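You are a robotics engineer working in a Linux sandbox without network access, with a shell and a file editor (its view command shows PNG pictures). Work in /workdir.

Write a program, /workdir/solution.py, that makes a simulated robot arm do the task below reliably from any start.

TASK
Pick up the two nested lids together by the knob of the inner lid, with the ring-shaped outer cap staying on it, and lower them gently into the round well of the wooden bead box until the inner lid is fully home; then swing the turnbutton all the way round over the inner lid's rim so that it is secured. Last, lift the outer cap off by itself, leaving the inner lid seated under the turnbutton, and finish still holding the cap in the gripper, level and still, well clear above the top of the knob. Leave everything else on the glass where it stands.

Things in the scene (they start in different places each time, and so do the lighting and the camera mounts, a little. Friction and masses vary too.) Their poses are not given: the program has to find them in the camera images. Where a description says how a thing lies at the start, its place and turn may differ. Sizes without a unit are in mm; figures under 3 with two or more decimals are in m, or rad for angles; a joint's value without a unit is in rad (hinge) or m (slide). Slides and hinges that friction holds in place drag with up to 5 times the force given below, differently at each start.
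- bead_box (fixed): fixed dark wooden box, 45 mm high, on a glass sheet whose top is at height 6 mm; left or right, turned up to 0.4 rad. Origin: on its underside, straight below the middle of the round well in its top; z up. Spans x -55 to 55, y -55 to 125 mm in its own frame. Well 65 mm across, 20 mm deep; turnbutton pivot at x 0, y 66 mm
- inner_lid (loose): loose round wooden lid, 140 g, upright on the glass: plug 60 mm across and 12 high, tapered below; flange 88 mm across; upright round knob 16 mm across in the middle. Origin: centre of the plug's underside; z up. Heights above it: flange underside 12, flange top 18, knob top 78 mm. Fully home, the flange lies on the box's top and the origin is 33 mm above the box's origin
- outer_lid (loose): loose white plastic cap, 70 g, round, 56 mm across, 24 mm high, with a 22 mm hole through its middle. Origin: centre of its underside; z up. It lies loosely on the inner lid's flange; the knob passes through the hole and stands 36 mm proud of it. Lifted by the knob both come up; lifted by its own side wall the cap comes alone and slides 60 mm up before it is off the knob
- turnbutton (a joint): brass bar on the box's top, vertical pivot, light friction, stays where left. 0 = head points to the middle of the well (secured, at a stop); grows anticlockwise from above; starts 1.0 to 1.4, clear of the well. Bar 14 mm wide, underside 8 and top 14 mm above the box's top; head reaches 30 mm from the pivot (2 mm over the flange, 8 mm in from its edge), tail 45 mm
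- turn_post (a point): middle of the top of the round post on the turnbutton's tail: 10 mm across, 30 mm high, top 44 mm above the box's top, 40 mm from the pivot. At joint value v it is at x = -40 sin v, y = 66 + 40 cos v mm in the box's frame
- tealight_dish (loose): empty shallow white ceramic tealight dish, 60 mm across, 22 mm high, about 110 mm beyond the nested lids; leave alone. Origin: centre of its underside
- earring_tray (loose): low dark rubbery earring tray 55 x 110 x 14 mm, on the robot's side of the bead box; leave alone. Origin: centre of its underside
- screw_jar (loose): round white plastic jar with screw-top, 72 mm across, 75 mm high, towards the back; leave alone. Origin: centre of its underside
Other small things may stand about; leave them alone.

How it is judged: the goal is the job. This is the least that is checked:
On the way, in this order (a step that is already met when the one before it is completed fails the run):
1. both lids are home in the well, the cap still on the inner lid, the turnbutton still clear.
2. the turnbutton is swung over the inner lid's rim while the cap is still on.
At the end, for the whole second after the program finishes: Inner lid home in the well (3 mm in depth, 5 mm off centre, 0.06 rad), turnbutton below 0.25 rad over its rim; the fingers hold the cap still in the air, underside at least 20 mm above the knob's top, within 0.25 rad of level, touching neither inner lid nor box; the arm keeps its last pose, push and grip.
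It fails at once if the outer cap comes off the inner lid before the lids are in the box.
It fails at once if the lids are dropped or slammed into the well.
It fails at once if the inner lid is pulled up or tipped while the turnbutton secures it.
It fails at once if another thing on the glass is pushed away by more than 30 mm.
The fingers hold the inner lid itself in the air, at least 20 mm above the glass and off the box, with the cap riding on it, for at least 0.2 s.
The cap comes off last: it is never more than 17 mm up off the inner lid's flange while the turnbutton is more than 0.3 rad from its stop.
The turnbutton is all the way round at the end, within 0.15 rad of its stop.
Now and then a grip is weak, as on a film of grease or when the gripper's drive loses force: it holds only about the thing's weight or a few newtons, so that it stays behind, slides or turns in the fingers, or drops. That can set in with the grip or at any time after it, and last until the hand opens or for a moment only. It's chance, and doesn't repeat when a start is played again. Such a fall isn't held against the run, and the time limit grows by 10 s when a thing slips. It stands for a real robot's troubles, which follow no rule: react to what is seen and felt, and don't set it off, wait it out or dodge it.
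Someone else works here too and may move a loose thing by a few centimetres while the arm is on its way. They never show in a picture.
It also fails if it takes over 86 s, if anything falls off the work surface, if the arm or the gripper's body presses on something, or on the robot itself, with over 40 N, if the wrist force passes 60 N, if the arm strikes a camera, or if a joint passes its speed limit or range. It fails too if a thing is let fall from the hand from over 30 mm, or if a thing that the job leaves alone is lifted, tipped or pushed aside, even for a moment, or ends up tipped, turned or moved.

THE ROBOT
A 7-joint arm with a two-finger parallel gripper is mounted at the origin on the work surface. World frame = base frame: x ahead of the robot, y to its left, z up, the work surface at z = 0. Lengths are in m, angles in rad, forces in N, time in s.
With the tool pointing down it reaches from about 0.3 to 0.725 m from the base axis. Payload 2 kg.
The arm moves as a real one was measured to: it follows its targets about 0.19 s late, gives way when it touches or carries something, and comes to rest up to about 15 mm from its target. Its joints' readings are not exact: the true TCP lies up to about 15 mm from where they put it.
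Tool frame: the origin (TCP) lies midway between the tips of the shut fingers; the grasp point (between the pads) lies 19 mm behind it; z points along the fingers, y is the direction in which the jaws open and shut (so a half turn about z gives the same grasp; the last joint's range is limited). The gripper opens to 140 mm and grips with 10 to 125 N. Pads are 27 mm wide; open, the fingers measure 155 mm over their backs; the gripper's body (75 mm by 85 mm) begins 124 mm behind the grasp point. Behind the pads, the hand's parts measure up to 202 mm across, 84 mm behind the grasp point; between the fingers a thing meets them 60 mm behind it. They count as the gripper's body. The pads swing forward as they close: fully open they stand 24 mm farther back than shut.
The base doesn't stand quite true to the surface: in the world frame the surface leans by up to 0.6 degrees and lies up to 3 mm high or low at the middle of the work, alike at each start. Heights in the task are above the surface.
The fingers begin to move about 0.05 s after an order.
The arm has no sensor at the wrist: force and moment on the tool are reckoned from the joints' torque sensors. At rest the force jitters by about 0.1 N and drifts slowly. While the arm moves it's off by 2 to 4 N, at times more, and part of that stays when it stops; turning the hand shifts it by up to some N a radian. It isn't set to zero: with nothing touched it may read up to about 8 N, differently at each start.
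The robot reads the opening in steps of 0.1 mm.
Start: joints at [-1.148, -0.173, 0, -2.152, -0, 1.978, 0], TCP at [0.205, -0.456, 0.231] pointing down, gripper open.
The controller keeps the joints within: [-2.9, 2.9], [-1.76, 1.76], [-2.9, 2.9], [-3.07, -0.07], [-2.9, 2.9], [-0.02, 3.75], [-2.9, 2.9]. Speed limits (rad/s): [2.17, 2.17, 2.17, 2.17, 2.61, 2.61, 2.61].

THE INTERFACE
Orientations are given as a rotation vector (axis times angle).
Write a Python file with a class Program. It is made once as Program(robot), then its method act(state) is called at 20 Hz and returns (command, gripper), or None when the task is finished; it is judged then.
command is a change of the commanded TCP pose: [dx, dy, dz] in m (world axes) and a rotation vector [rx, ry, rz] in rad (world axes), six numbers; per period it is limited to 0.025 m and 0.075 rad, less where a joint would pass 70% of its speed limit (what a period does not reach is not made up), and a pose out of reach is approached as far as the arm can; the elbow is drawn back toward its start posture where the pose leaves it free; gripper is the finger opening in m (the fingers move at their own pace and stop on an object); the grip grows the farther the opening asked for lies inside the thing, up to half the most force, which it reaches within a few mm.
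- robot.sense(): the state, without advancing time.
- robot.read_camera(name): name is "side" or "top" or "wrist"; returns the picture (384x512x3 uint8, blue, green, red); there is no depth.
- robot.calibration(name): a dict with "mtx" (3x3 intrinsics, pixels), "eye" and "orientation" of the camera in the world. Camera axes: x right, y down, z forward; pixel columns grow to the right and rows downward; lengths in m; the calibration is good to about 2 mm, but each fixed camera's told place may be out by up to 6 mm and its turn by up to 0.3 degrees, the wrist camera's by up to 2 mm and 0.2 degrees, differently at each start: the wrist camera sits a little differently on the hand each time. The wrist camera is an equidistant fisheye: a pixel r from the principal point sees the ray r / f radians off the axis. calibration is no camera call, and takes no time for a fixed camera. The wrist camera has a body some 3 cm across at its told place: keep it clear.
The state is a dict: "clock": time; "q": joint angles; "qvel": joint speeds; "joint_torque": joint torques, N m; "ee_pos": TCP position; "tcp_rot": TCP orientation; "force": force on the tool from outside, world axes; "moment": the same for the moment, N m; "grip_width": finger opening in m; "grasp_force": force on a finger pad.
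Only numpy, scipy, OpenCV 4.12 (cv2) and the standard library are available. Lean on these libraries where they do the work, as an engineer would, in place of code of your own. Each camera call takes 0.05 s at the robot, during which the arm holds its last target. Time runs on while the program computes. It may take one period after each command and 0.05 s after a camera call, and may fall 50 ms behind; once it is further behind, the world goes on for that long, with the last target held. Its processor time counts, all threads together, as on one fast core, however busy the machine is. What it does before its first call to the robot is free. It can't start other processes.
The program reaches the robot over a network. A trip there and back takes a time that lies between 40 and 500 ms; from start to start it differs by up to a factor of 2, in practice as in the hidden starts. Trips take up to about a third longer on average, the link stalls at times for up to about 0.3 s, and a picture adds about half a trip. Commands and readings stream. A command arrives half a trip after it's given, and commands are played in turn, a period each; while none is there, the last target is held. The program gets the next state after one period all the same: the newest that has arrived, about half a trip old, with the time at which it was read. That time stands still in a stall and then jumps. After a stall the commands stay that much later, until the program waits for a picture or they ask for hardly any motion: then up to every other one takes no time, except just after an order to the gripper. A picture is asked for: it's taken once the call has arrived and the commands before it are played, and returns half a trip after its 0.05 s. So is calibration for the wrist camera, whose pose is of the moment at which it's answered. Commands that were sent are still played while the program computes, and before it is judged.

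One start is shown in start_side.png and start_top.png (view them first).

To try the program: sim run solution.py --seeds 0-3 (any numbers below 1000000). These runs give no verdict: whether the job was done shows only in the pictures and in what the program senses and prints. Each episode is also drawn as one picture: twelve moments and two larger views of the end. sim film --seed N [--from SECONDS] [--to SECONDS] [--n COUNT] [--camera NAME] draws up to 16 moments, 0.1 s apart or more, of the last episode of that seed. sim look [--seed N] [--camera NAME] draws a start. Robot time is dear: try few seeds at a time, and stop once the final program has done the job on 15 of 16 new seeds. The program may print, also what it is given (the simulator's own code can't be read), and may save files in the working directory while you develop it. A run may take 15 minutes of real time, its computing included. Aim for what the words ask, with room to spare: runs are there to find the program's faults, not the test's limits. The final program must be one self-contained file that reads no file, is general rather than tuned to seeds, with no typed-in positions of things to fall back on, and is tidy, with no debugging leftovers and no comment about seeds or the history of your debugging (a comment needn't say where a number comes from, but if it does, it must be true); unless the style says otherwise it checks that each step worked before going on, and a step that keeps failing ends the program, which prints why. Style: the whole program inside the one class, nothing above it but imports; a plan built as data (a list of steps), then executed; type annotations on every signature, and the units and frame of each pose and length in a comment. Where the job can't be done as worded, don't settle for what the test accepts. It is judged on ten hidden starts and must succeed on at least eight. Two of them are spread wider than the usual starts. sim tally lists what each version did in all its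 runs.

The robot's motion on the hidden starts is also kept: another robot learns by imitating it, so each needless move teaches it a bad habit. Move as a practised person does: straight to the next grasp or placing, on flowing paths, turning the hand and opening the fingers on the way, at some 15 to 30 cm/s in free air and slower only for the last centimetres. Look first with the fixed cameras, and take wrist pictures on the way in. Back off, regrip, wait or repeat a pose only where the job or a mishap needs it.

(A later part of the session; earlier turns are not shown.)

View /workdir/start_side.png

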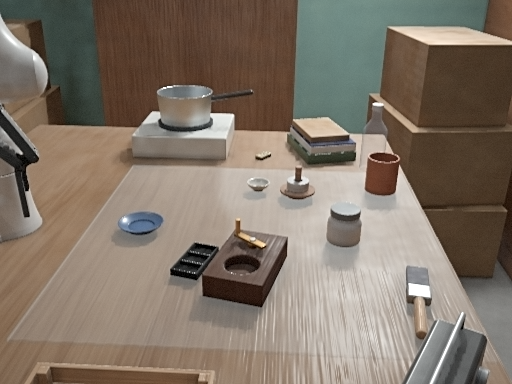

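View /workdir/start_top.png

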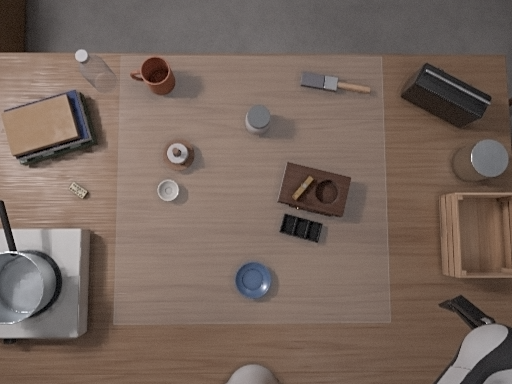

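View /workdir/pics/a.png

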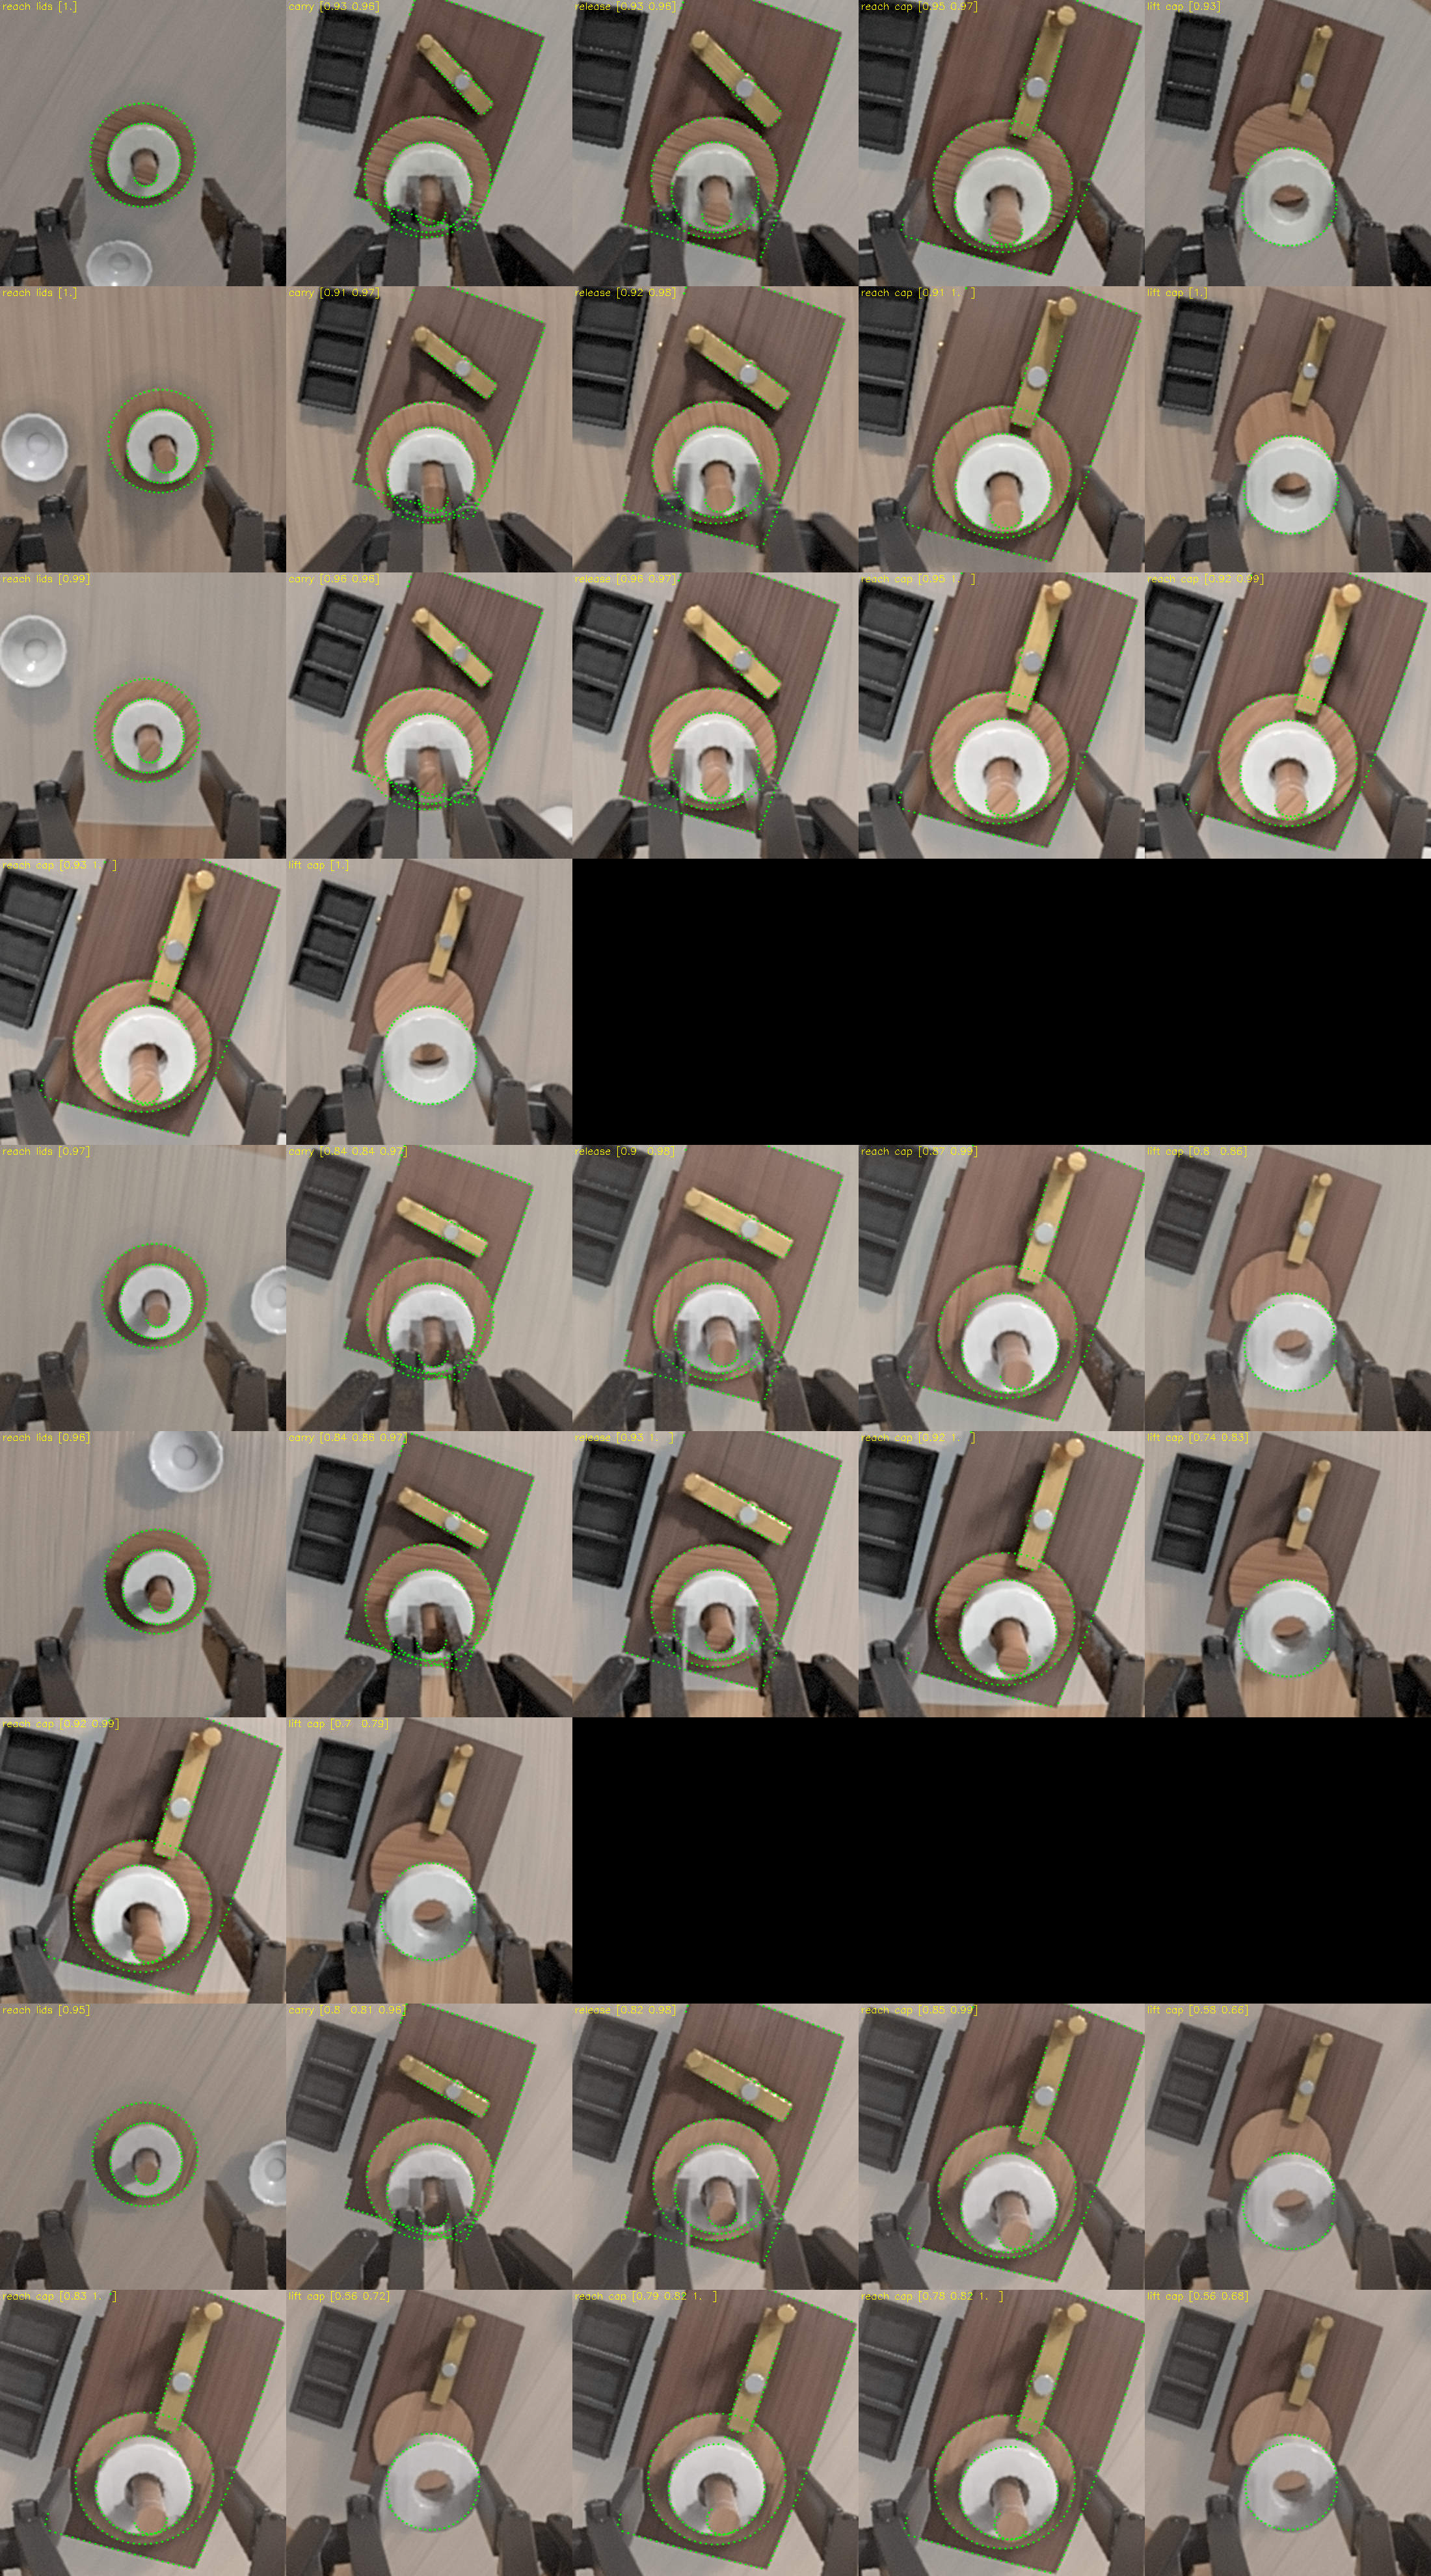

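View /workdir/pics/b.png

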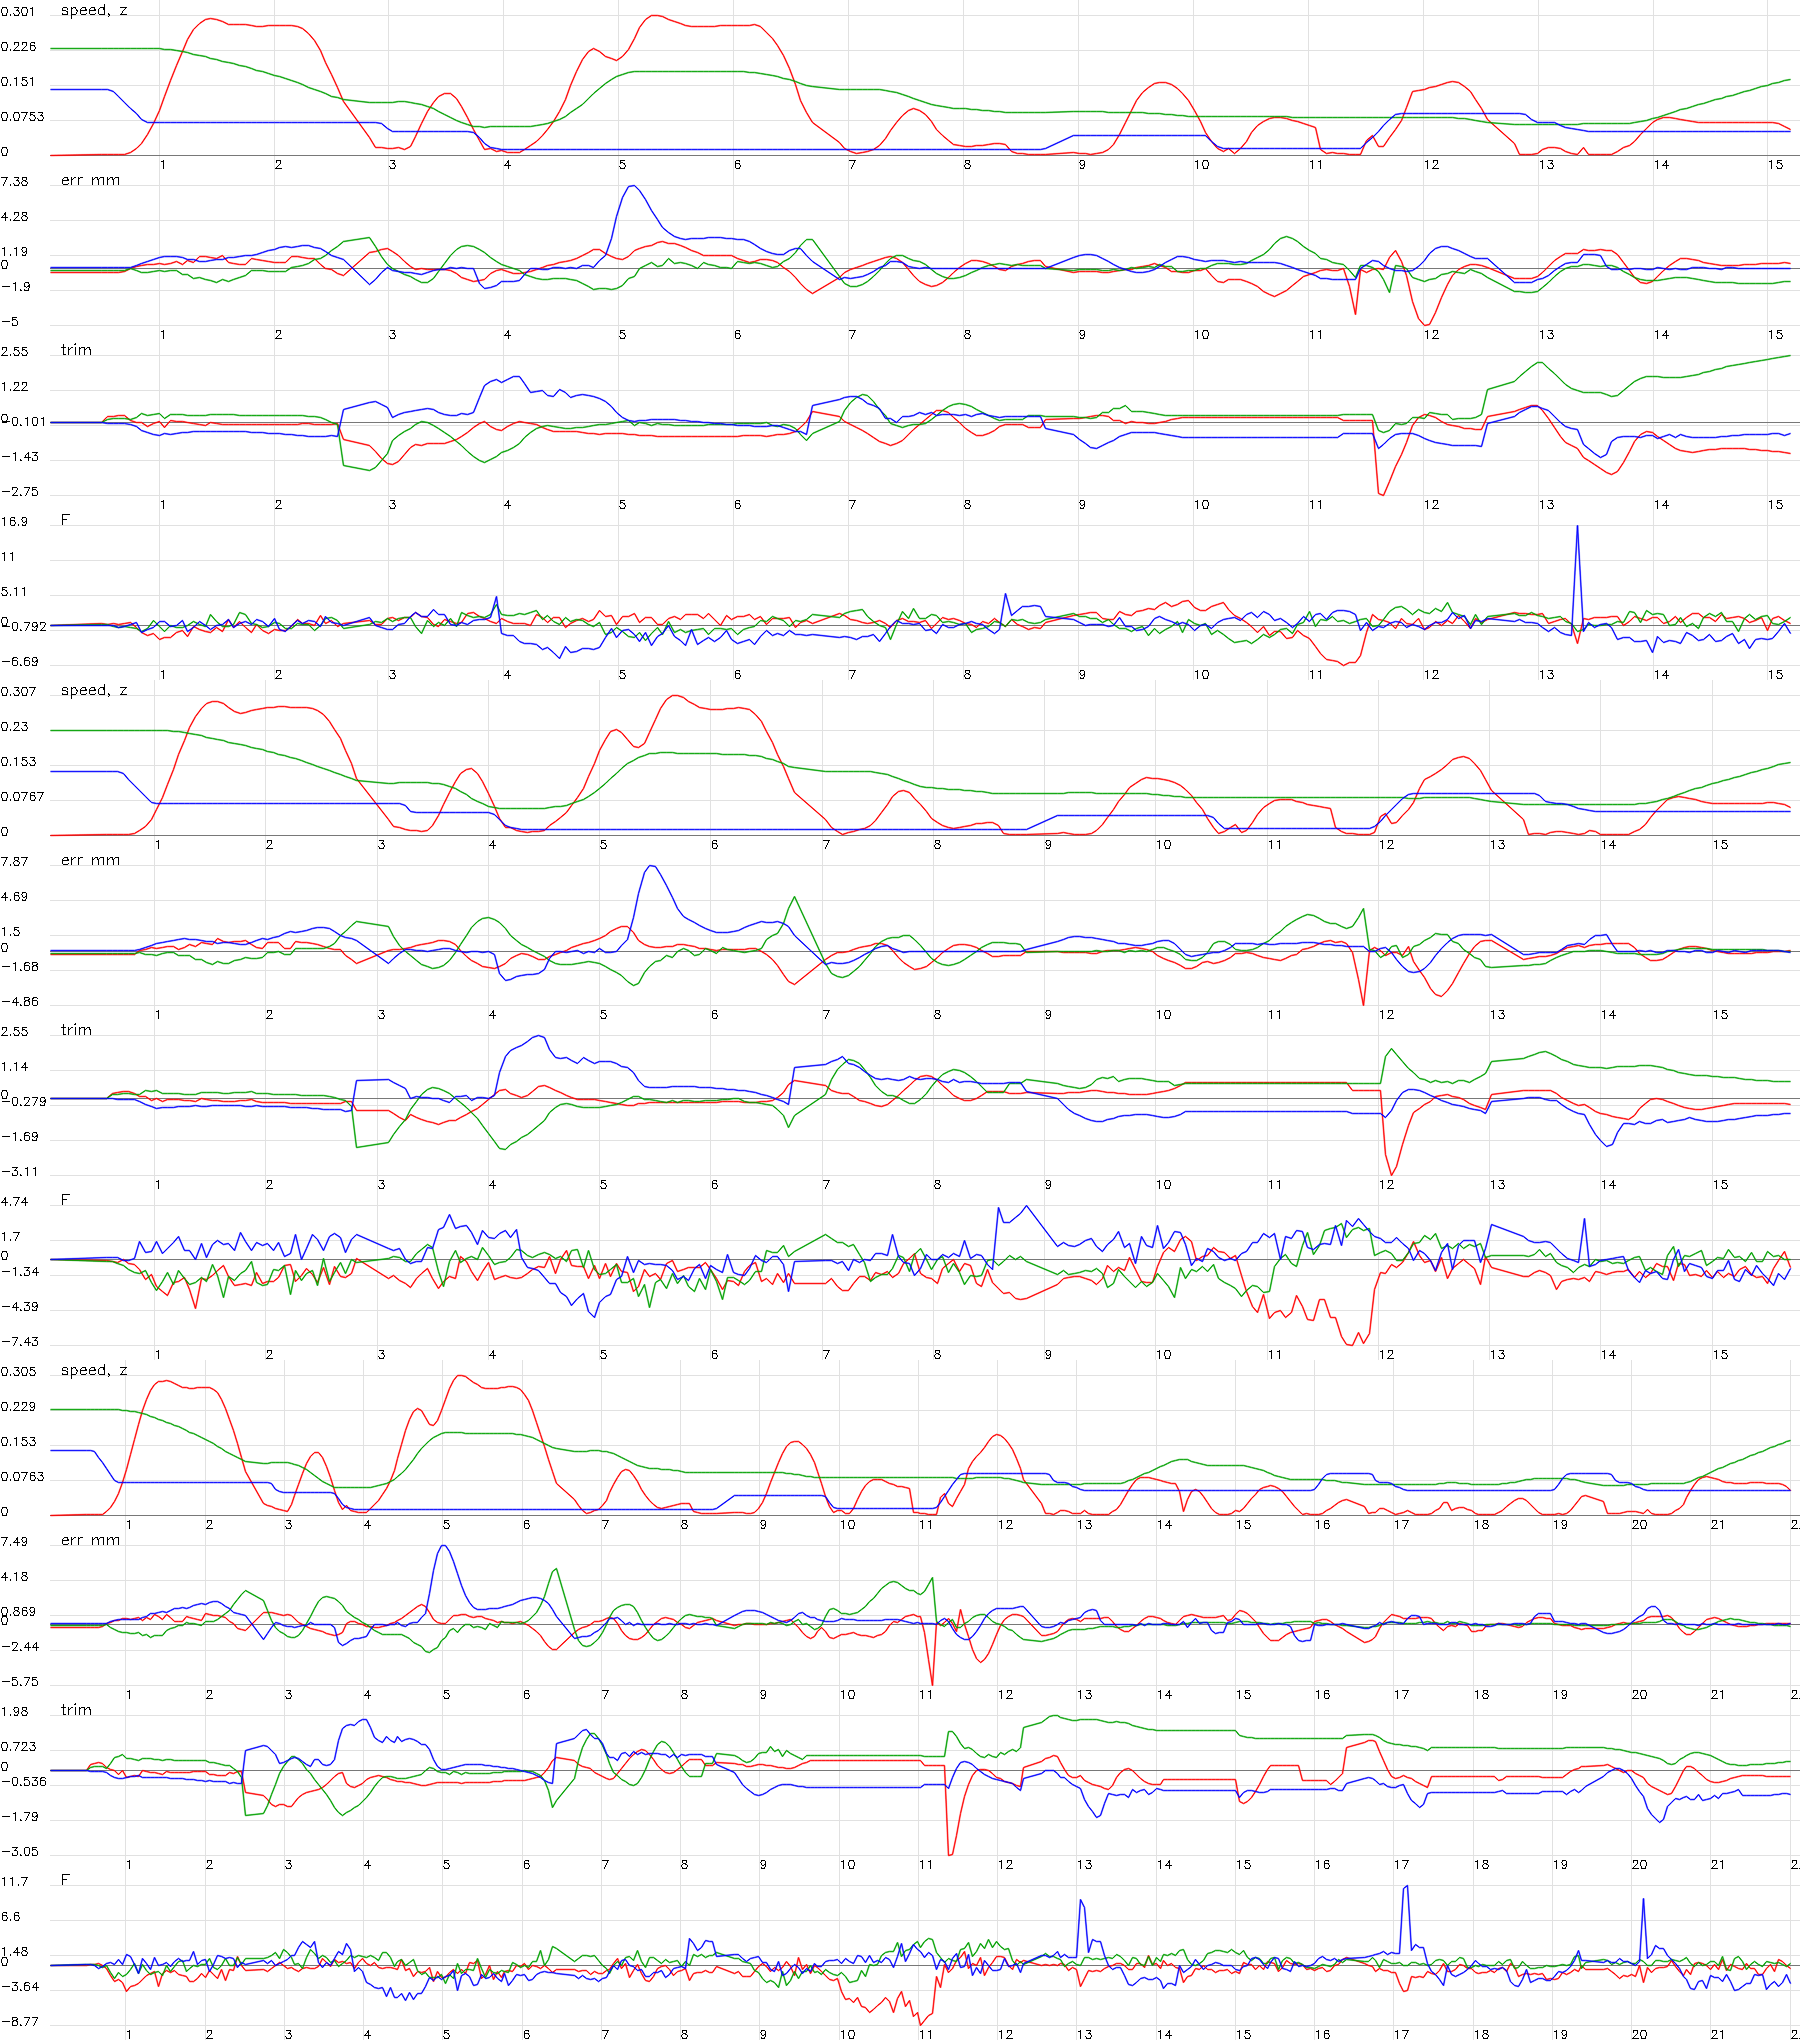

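```bash
cd /workdir; cat > dev/ed.py <<'E'
class Ed:
    def __init__(s,f): s.f=f;s.s=open(f).read()
    def rep(s,a,b,n=1):
        assert s.s.count(a)==n,(a,s.s.count(a)); s.s=s.s.replace(a,b)
    def between(s,a,b,new):
        i=s.s.index(a);j=s.s.index(b,i); s.s=s.s[:i]+new+s.s[j:]
    def save(s): open(s.f,'w').write(s.s)
E
PYTHONPATH=dev python3 - <<'E'
from ed import *
e=Ed('solution.py');rep=e.rep;between=e.between
rep("CAP_R, CAP_Z = 0.028, (0.018, 0.042)","CAP_R, HOLE_R, CAP_Z = 0.028, 0.011, (0.018, 0.042)")
# force baseline
rep("        self.load = 0.0  ","        self.forces = deque([self.state[\"force\"]], 9)   # N, world: the latest readings\n        self.load = 0.0  ")
rep("""        self.state = state
""","""        self.state = state
        self.forces.append(state["force"])
""")
rep("""rest_force = np.array(self.state["force"])""","rest_force = np.median(self.forces, axis=0)")
rep("""            knock = np.linalg.norm(self.state["force"] - rest_force)
""","""            knock = np.linalg.norm(np.median(list(self.forces)[-3:], axis=0) - rest_force)
""")
# level turns with the base
rep("        self.level: Optional[Rotation] = None           # world: tool as read -> tool as it is\n","        self.lean: Optional[np.ndarray] = None          # rad, rotation vector, see _level\n")
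rep("if self.level is None:\n                lid","if self.lean is None:\n                lid")
between("        self.level = Rotation.from_rotvec(-tilt","        shift = origin","""        lean = -tilt if np.linalg.norm(tilt) < 0.07 else np.zeros(3)
        self.lean = Rotation.from_euler("z", -np.arctan2(view.tcp[1], view.tcp[0])).apply(lean)
        origin = view.tcp + self._level(view.tcp).apply(lid[:3] - view.tcp)     # m, world
""")
rep("(tilt + self.level.as_rotvec())[:2]","(tilt + lean)[:2]")
between("    def _hand(self","    def _tilt_to",'''    def _level(self, place: np.ndarray) -> Rotation:
        """The turn (world) from the tool as read to the tool as it is, at `place` (m, world).

        The error lies in the arm, so `lean` is kept in a frame that swings with the base joint.
        """
        if self.lean is None:
            return Rotation.identity()
        return Rotation.from_rotvec(Rotation.from_euler("z", np.arctan2(place[1], place[0])).apply(self.lean))

    def _hand(self, pose: np.ndarray, skew: float = HAND_SKEW) -> Rotation:
        """Tool orientation (world, as read) at a thing: down, jaws `skew` rad off the box's x axis."""
        return self._level(pose).inv() * Rotation.from_euler("xz", [np.pi, self.box[5] - np.pi / 2 + skew])

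''')
rep("view.tool = tool if self.level is None else self.level * tool","view.tool = self._level(view.tcp) * tool")
i=e.s.index("    def _carry(")
e.s=e.s[:i].replace("self._hand(self.HAND_SKEW)","self._hand(self.lid)")+e.s[i:].replace("self._hand(self.HAND_SKEW)","self._hand(self.box)")
rep("self._hand(max(angle","self._hand(self.box, max(angle")
between("        hand = self._hand(self.box)\n        hand = self._tilt_to((","        press =","""        level, hand = self._level(self.box), self._hand(self.box)
        hand = self._tilt_to((level * hand).apply(axis)).inv() * hand
        home = self.box[:3] - self.UP * self.FLANGE_Z[0] - (level * hand).apply(origin)     # m, world
""")
rep("1.8 * self.PERIOD * error","1.6 * self.PERIOD * error");rep("0.55 * error","0.35 * error")
# cap in hand
between("        origins = view.tcp - np.outer(self.CAP_GRIP_Z","        trouble = self._check_grip()","""        origin = view.tcp + self.lid[:3] - line     # m, world: the lid's, had it come with the cap
        cap = self._fit_held_cap(view, origin)
""")
rep("origins[0, 2] - cap[2]","origin[2] - cap[2]")
rep("""over_box: bool,
                 cap_only: bool = False) -> Optional""","""over_box: bool
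                 ) -> Optional""")
rep("""over_box: bool,
                   cap_only: bool = False) -> tuple""","""over_box: bool
                   ) -> tuple""")
rep("over_box, cap_only)","over_box)",3)
rep("over_box: bool, cap_only: bool)","over_box: bool)")
between("        eye = (view.eye - guess[:3]) @ self._turn(guess)       # m, lid frame","        def model",'''        eye = (view.eye - guess[:3]) @ self._turn(guess)       # m, lid frame
        cap_foot, cap_top = self._outline(eye, self.CAP_R - self.CAP_FLATS, self.CAP_Z, 64)
        _, knob = self._outline(eye, self.KNOB_R, (0.0, self.KNOB_TOP), 24)
        flange = np.concatenate(self._outline(eye, self.FLANGE_R, self.FLANGE_Z, 72))
        if over_box:        # against the dark box only the flange's lit top stands out
            flange[..., 2] = self.FLANGE_Z[1]
        # Edges, how brightness and redness differ inside them, and whether they go with the cap.
        edges, contrast, loose = self._join([
            (cap_top, (1.0, -0.5), 1), (cap_foot, (0.3, -1.3), 1), (knob, (-0.7, 1.0), 0),
            (flange, (0.4, 1.5) if over_box else (0.0, 2.5), 0)])

''')
between("        spread = [0.02, 0.02, depth, tilt, tilt] +","    def _fit_box",'''        spread = np.array([0.02, 0.02, depth, tilt, tilt, play, play])
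        return self._match(view, model, contrast, guess, spread)

    def _fit_held_cap(self, view: SimpleNamespace, origin: np.ndarray) -> Optional[np.ndarray]:
        """The held cap as [x, y, z, tilts] of a lid under it, expected at `origin` (m, world).

        Its far side has pale glass behind it, so this uses its near side and the view through it.
        """
        eye = view.eye - origin                                 # m, lid frame
        toward = eye[:2] / np.linalg.norm(eye[:2])
        foot, _ = self._outline(eye, self.CAP_R - self.CAP_FLATS, self.CAP_Z, 80)
        lower, upper = (self._circle(self.HOLE_R, height, 40) for height in self.CAP_Z)
        near = upper[:, 0, :2] @ toward / self.HOLE_R
        edges, contrast, _ = self._join([(foot, (0.3, -1.3), 0), (upper[near > 0.65], (-0.5, 1.0), 0),
                                         (lower[near < -0.65], (-0.5, 1.0), 0)])
        middle = self.UP * np.mean(self.CAP_Z)      # m, lid frame: it turns about its middle

        def model(pose: np.ndarray) -> np.ndarray:
            return self._place(pose, edges - middle) + middle

        pose, support = self._match(view, model, contrast, np.r_[origin, 0.0, 0.0],
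                                    np.array([0.002, 0.002, 0.01, 0.08, 0.08]))
        return pose if support > 0.45 else None

''')
rep("    KNOB_R, KNOB_TOP","    CAP_FLATS = 0.0003                  # its wall has flats, so it looks this much thinner\n    KNOB_R, KNOB_TOP")
rep("    def _rectangle(",'''    def _outline(self, eye: np.ndarray, radius: float, heights: Sequence[float],
                 count: int) -> tuple[np.ndarray, np.ndarray]:
        """An upright cylinder's outline from `eye` (m, its own frame): near foot and far top."""
        foot, top = (self._circle(radius, height, count) for height in heights)
        near = top[:, 0, :2] @ eye[:2] > radius ** 2
        return foot[near], top[~near]

    def _rectangle(''')
e.save()
e=Ed('dev/tail.py');e.rep("len(pose) if a[2][5]<.04 else 0","len(pose)<7 or a[2][5]<.04");e.save()
E
cd dev; cat > t4.py <<'E'
from off import *
ims=[]
for f in sorted(glob.glob('../d/pair_*')+glob.glob('../d/r[2-9]_*')):
    log,pics=pickle.load(open(f,'rb'));p,r=mk()
    for pic in pics:
        if pic['tag']!='lift cap': continue
        p.state=r.st=pic['b'];r.im=pic['im'];v=p._look('wrist');v.__dict__.update(pic['view']);o=v.tcp-[0,0,.0225];out=[]
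        for dz in (0,.008):
            p.M=[];p._fit_held_cap(v,o+[0,0,dz]);m=p.M[0];out+=[np.round((m[1]-np.r_[o,0,0])*1e3,1),round(m[2],2)]
            if dz==0: ims.append(draw(r.im,None,[m[0]],c=(265,228),h=55,k=3))
        print(*out)
cv2.imwrite('../pics/a.png',grid(ims,6))
E
python3 t4.py
```

View /workdir/pics/a.png

```text
Traceback (most recent call last):
  File "/workdir/dev/t4.py", line 7, in <module>
    p.state=r.st=pic['b'];r.im=pic['im'];v=p._look('wrist');v.__dict__.update(pic['view']);o=v.tcp-[0,0,.0225];out=[]
                                                                              ~~~^^^^^^^^
KeyError: 'view'
```

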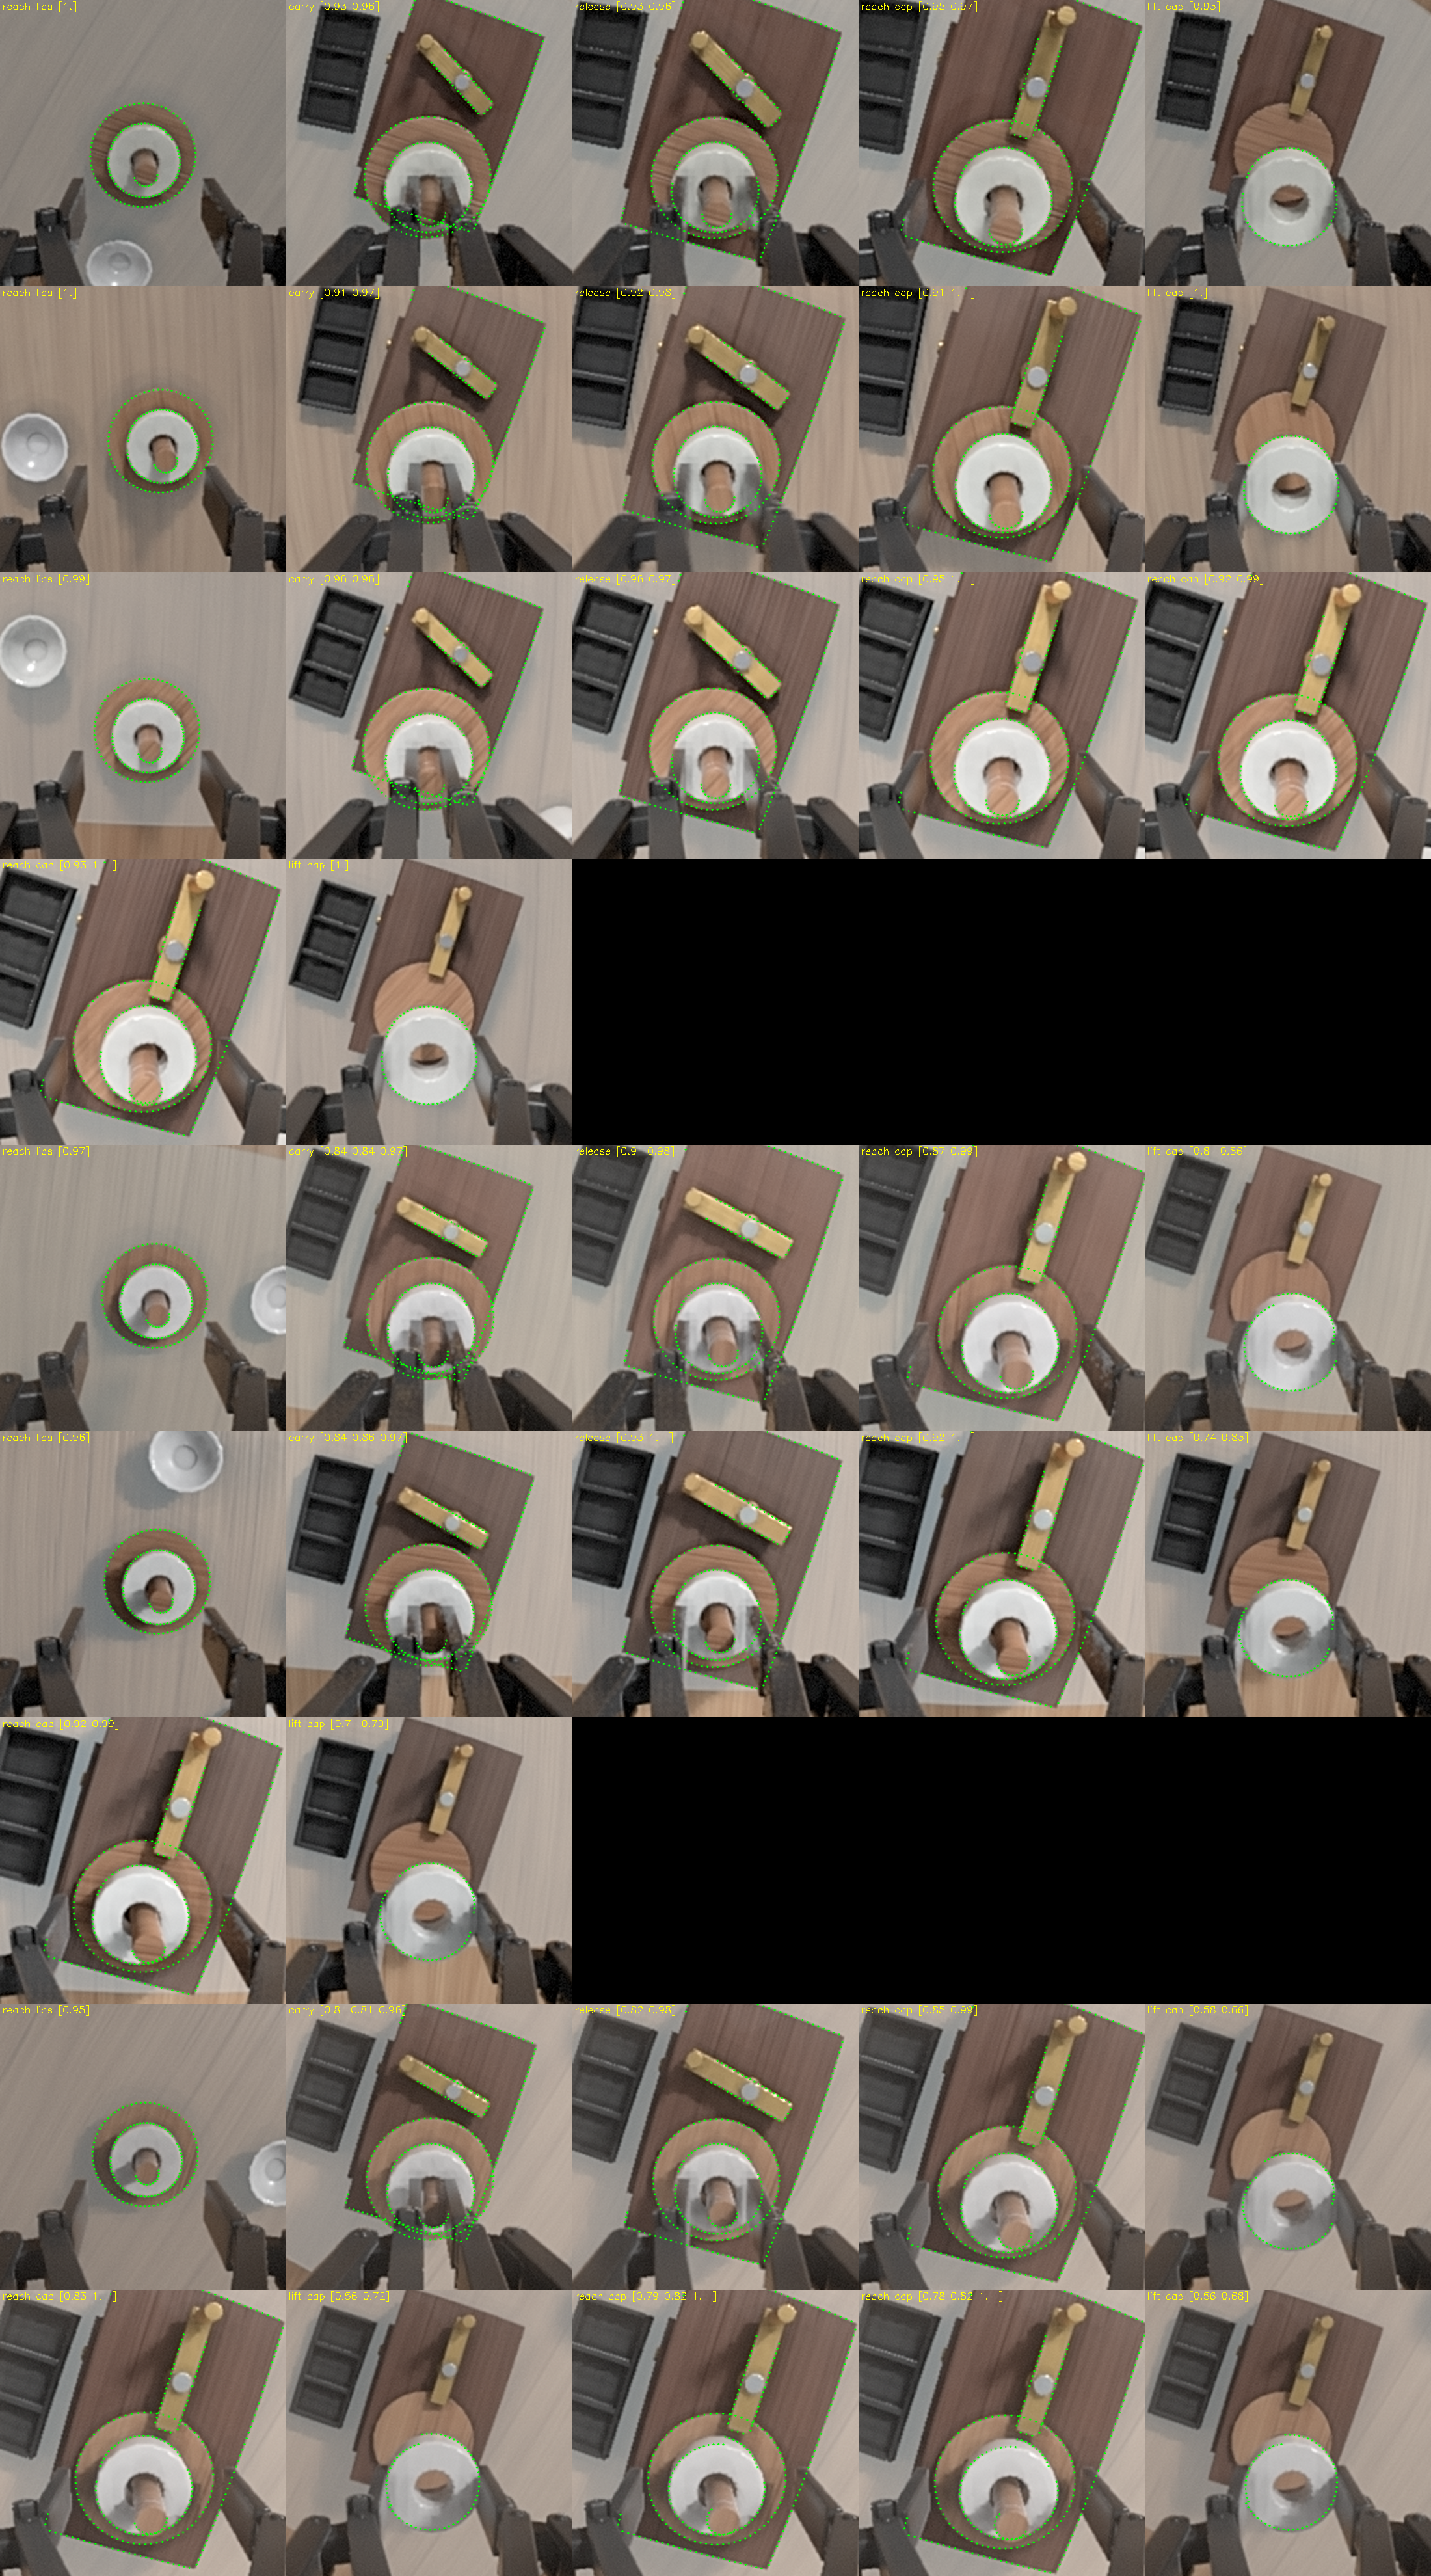

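```bash
cd /workdir/dev; sed -i "s/update(pic\['view'\])/update(pic.get('view',{}))/" t4.py; python3 t4.py
```

View /workdir/pics/a.png

```text
[  -2.3    5.7   13.2 -101.   -37.1] 0.82 [  -2.4    5.8   13.6 -102.8  -37. ] 0.82
[  0.1   5.9  12.6 -95.5 -18.9] 0.9 [  0.1   5.9  12.9 -96.3 -18.3] 0.9
[  0.8   3.1   2.6 -32.8 -24. ] 0.98 [  0.8   3.1   2.7 -32.9 -24.1] 0.98
[  -1.3    6.8   15.3 -101.   -63.1] 0.86 [  -1.4    6.8   15.5 -101.6  -62.8] 0.86
[  -1.1    6.4   14.9 -113.7  -15.5] 0.94 [  -1.2    6.5   15.1 -114.2  -15.3] 0.94
[ -2.9  -0.4  11.3  62.8 251.5] 0.17 [ -0.6  -0.3  16.7   3.7 -79.4] 0.27
[  1.    0.2   1.8 -49.1 -21.9] 0.94 [  0.9   0.3   2.  -49.2 -21.3] 0.94
[  0.    0.8  -1.3 -19.3 -18.6] 1.0 [  0.    0.8  -1.2 -18.9 -19. ] 1.0
[  0.4  -0.5  -2.  -22.2   1.9] 1.0 [  0.4  -0.5  -1.8 -22.5   1.5] 1.0
[  0.2   0.7  -2.2 -20.7 -17.5] 1.0 [  0.2   0.7  -2.  -20.8 -17.2] 1.0
[  0.5   0.5  -1.7 -42.    0.7] 0.94 [  0.4   0.6  -1.3 -43.9   0.2] 0.92
[  0.3   0.4  -1.2 -39.3  14.5] 0.92 [  -0.4    3.8   12.8 -111.1   14. ] 0.82
[  0.3   2.   -1.8 -36.5   7. ] 0.92 [  0.3   2.1  -1.6 -36.7   8.7] 0.9
[  0.3   0.1  -1.1 -43.  -23. ] 0.78 [ -1.6   2.3  10.4 -94.4 -38.6] 0.71
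[  -1.7    4.9    9.9 -106.7 -134.3] 0.48 [  -1.8    5.    10.4 -106.7 -135.5] 0.48
[ -2.2   3.9   6.2 -86.8 -38.3] 0.7 [ -2.4   4.2   7.6 -92.1 -41. ] 0.72
```

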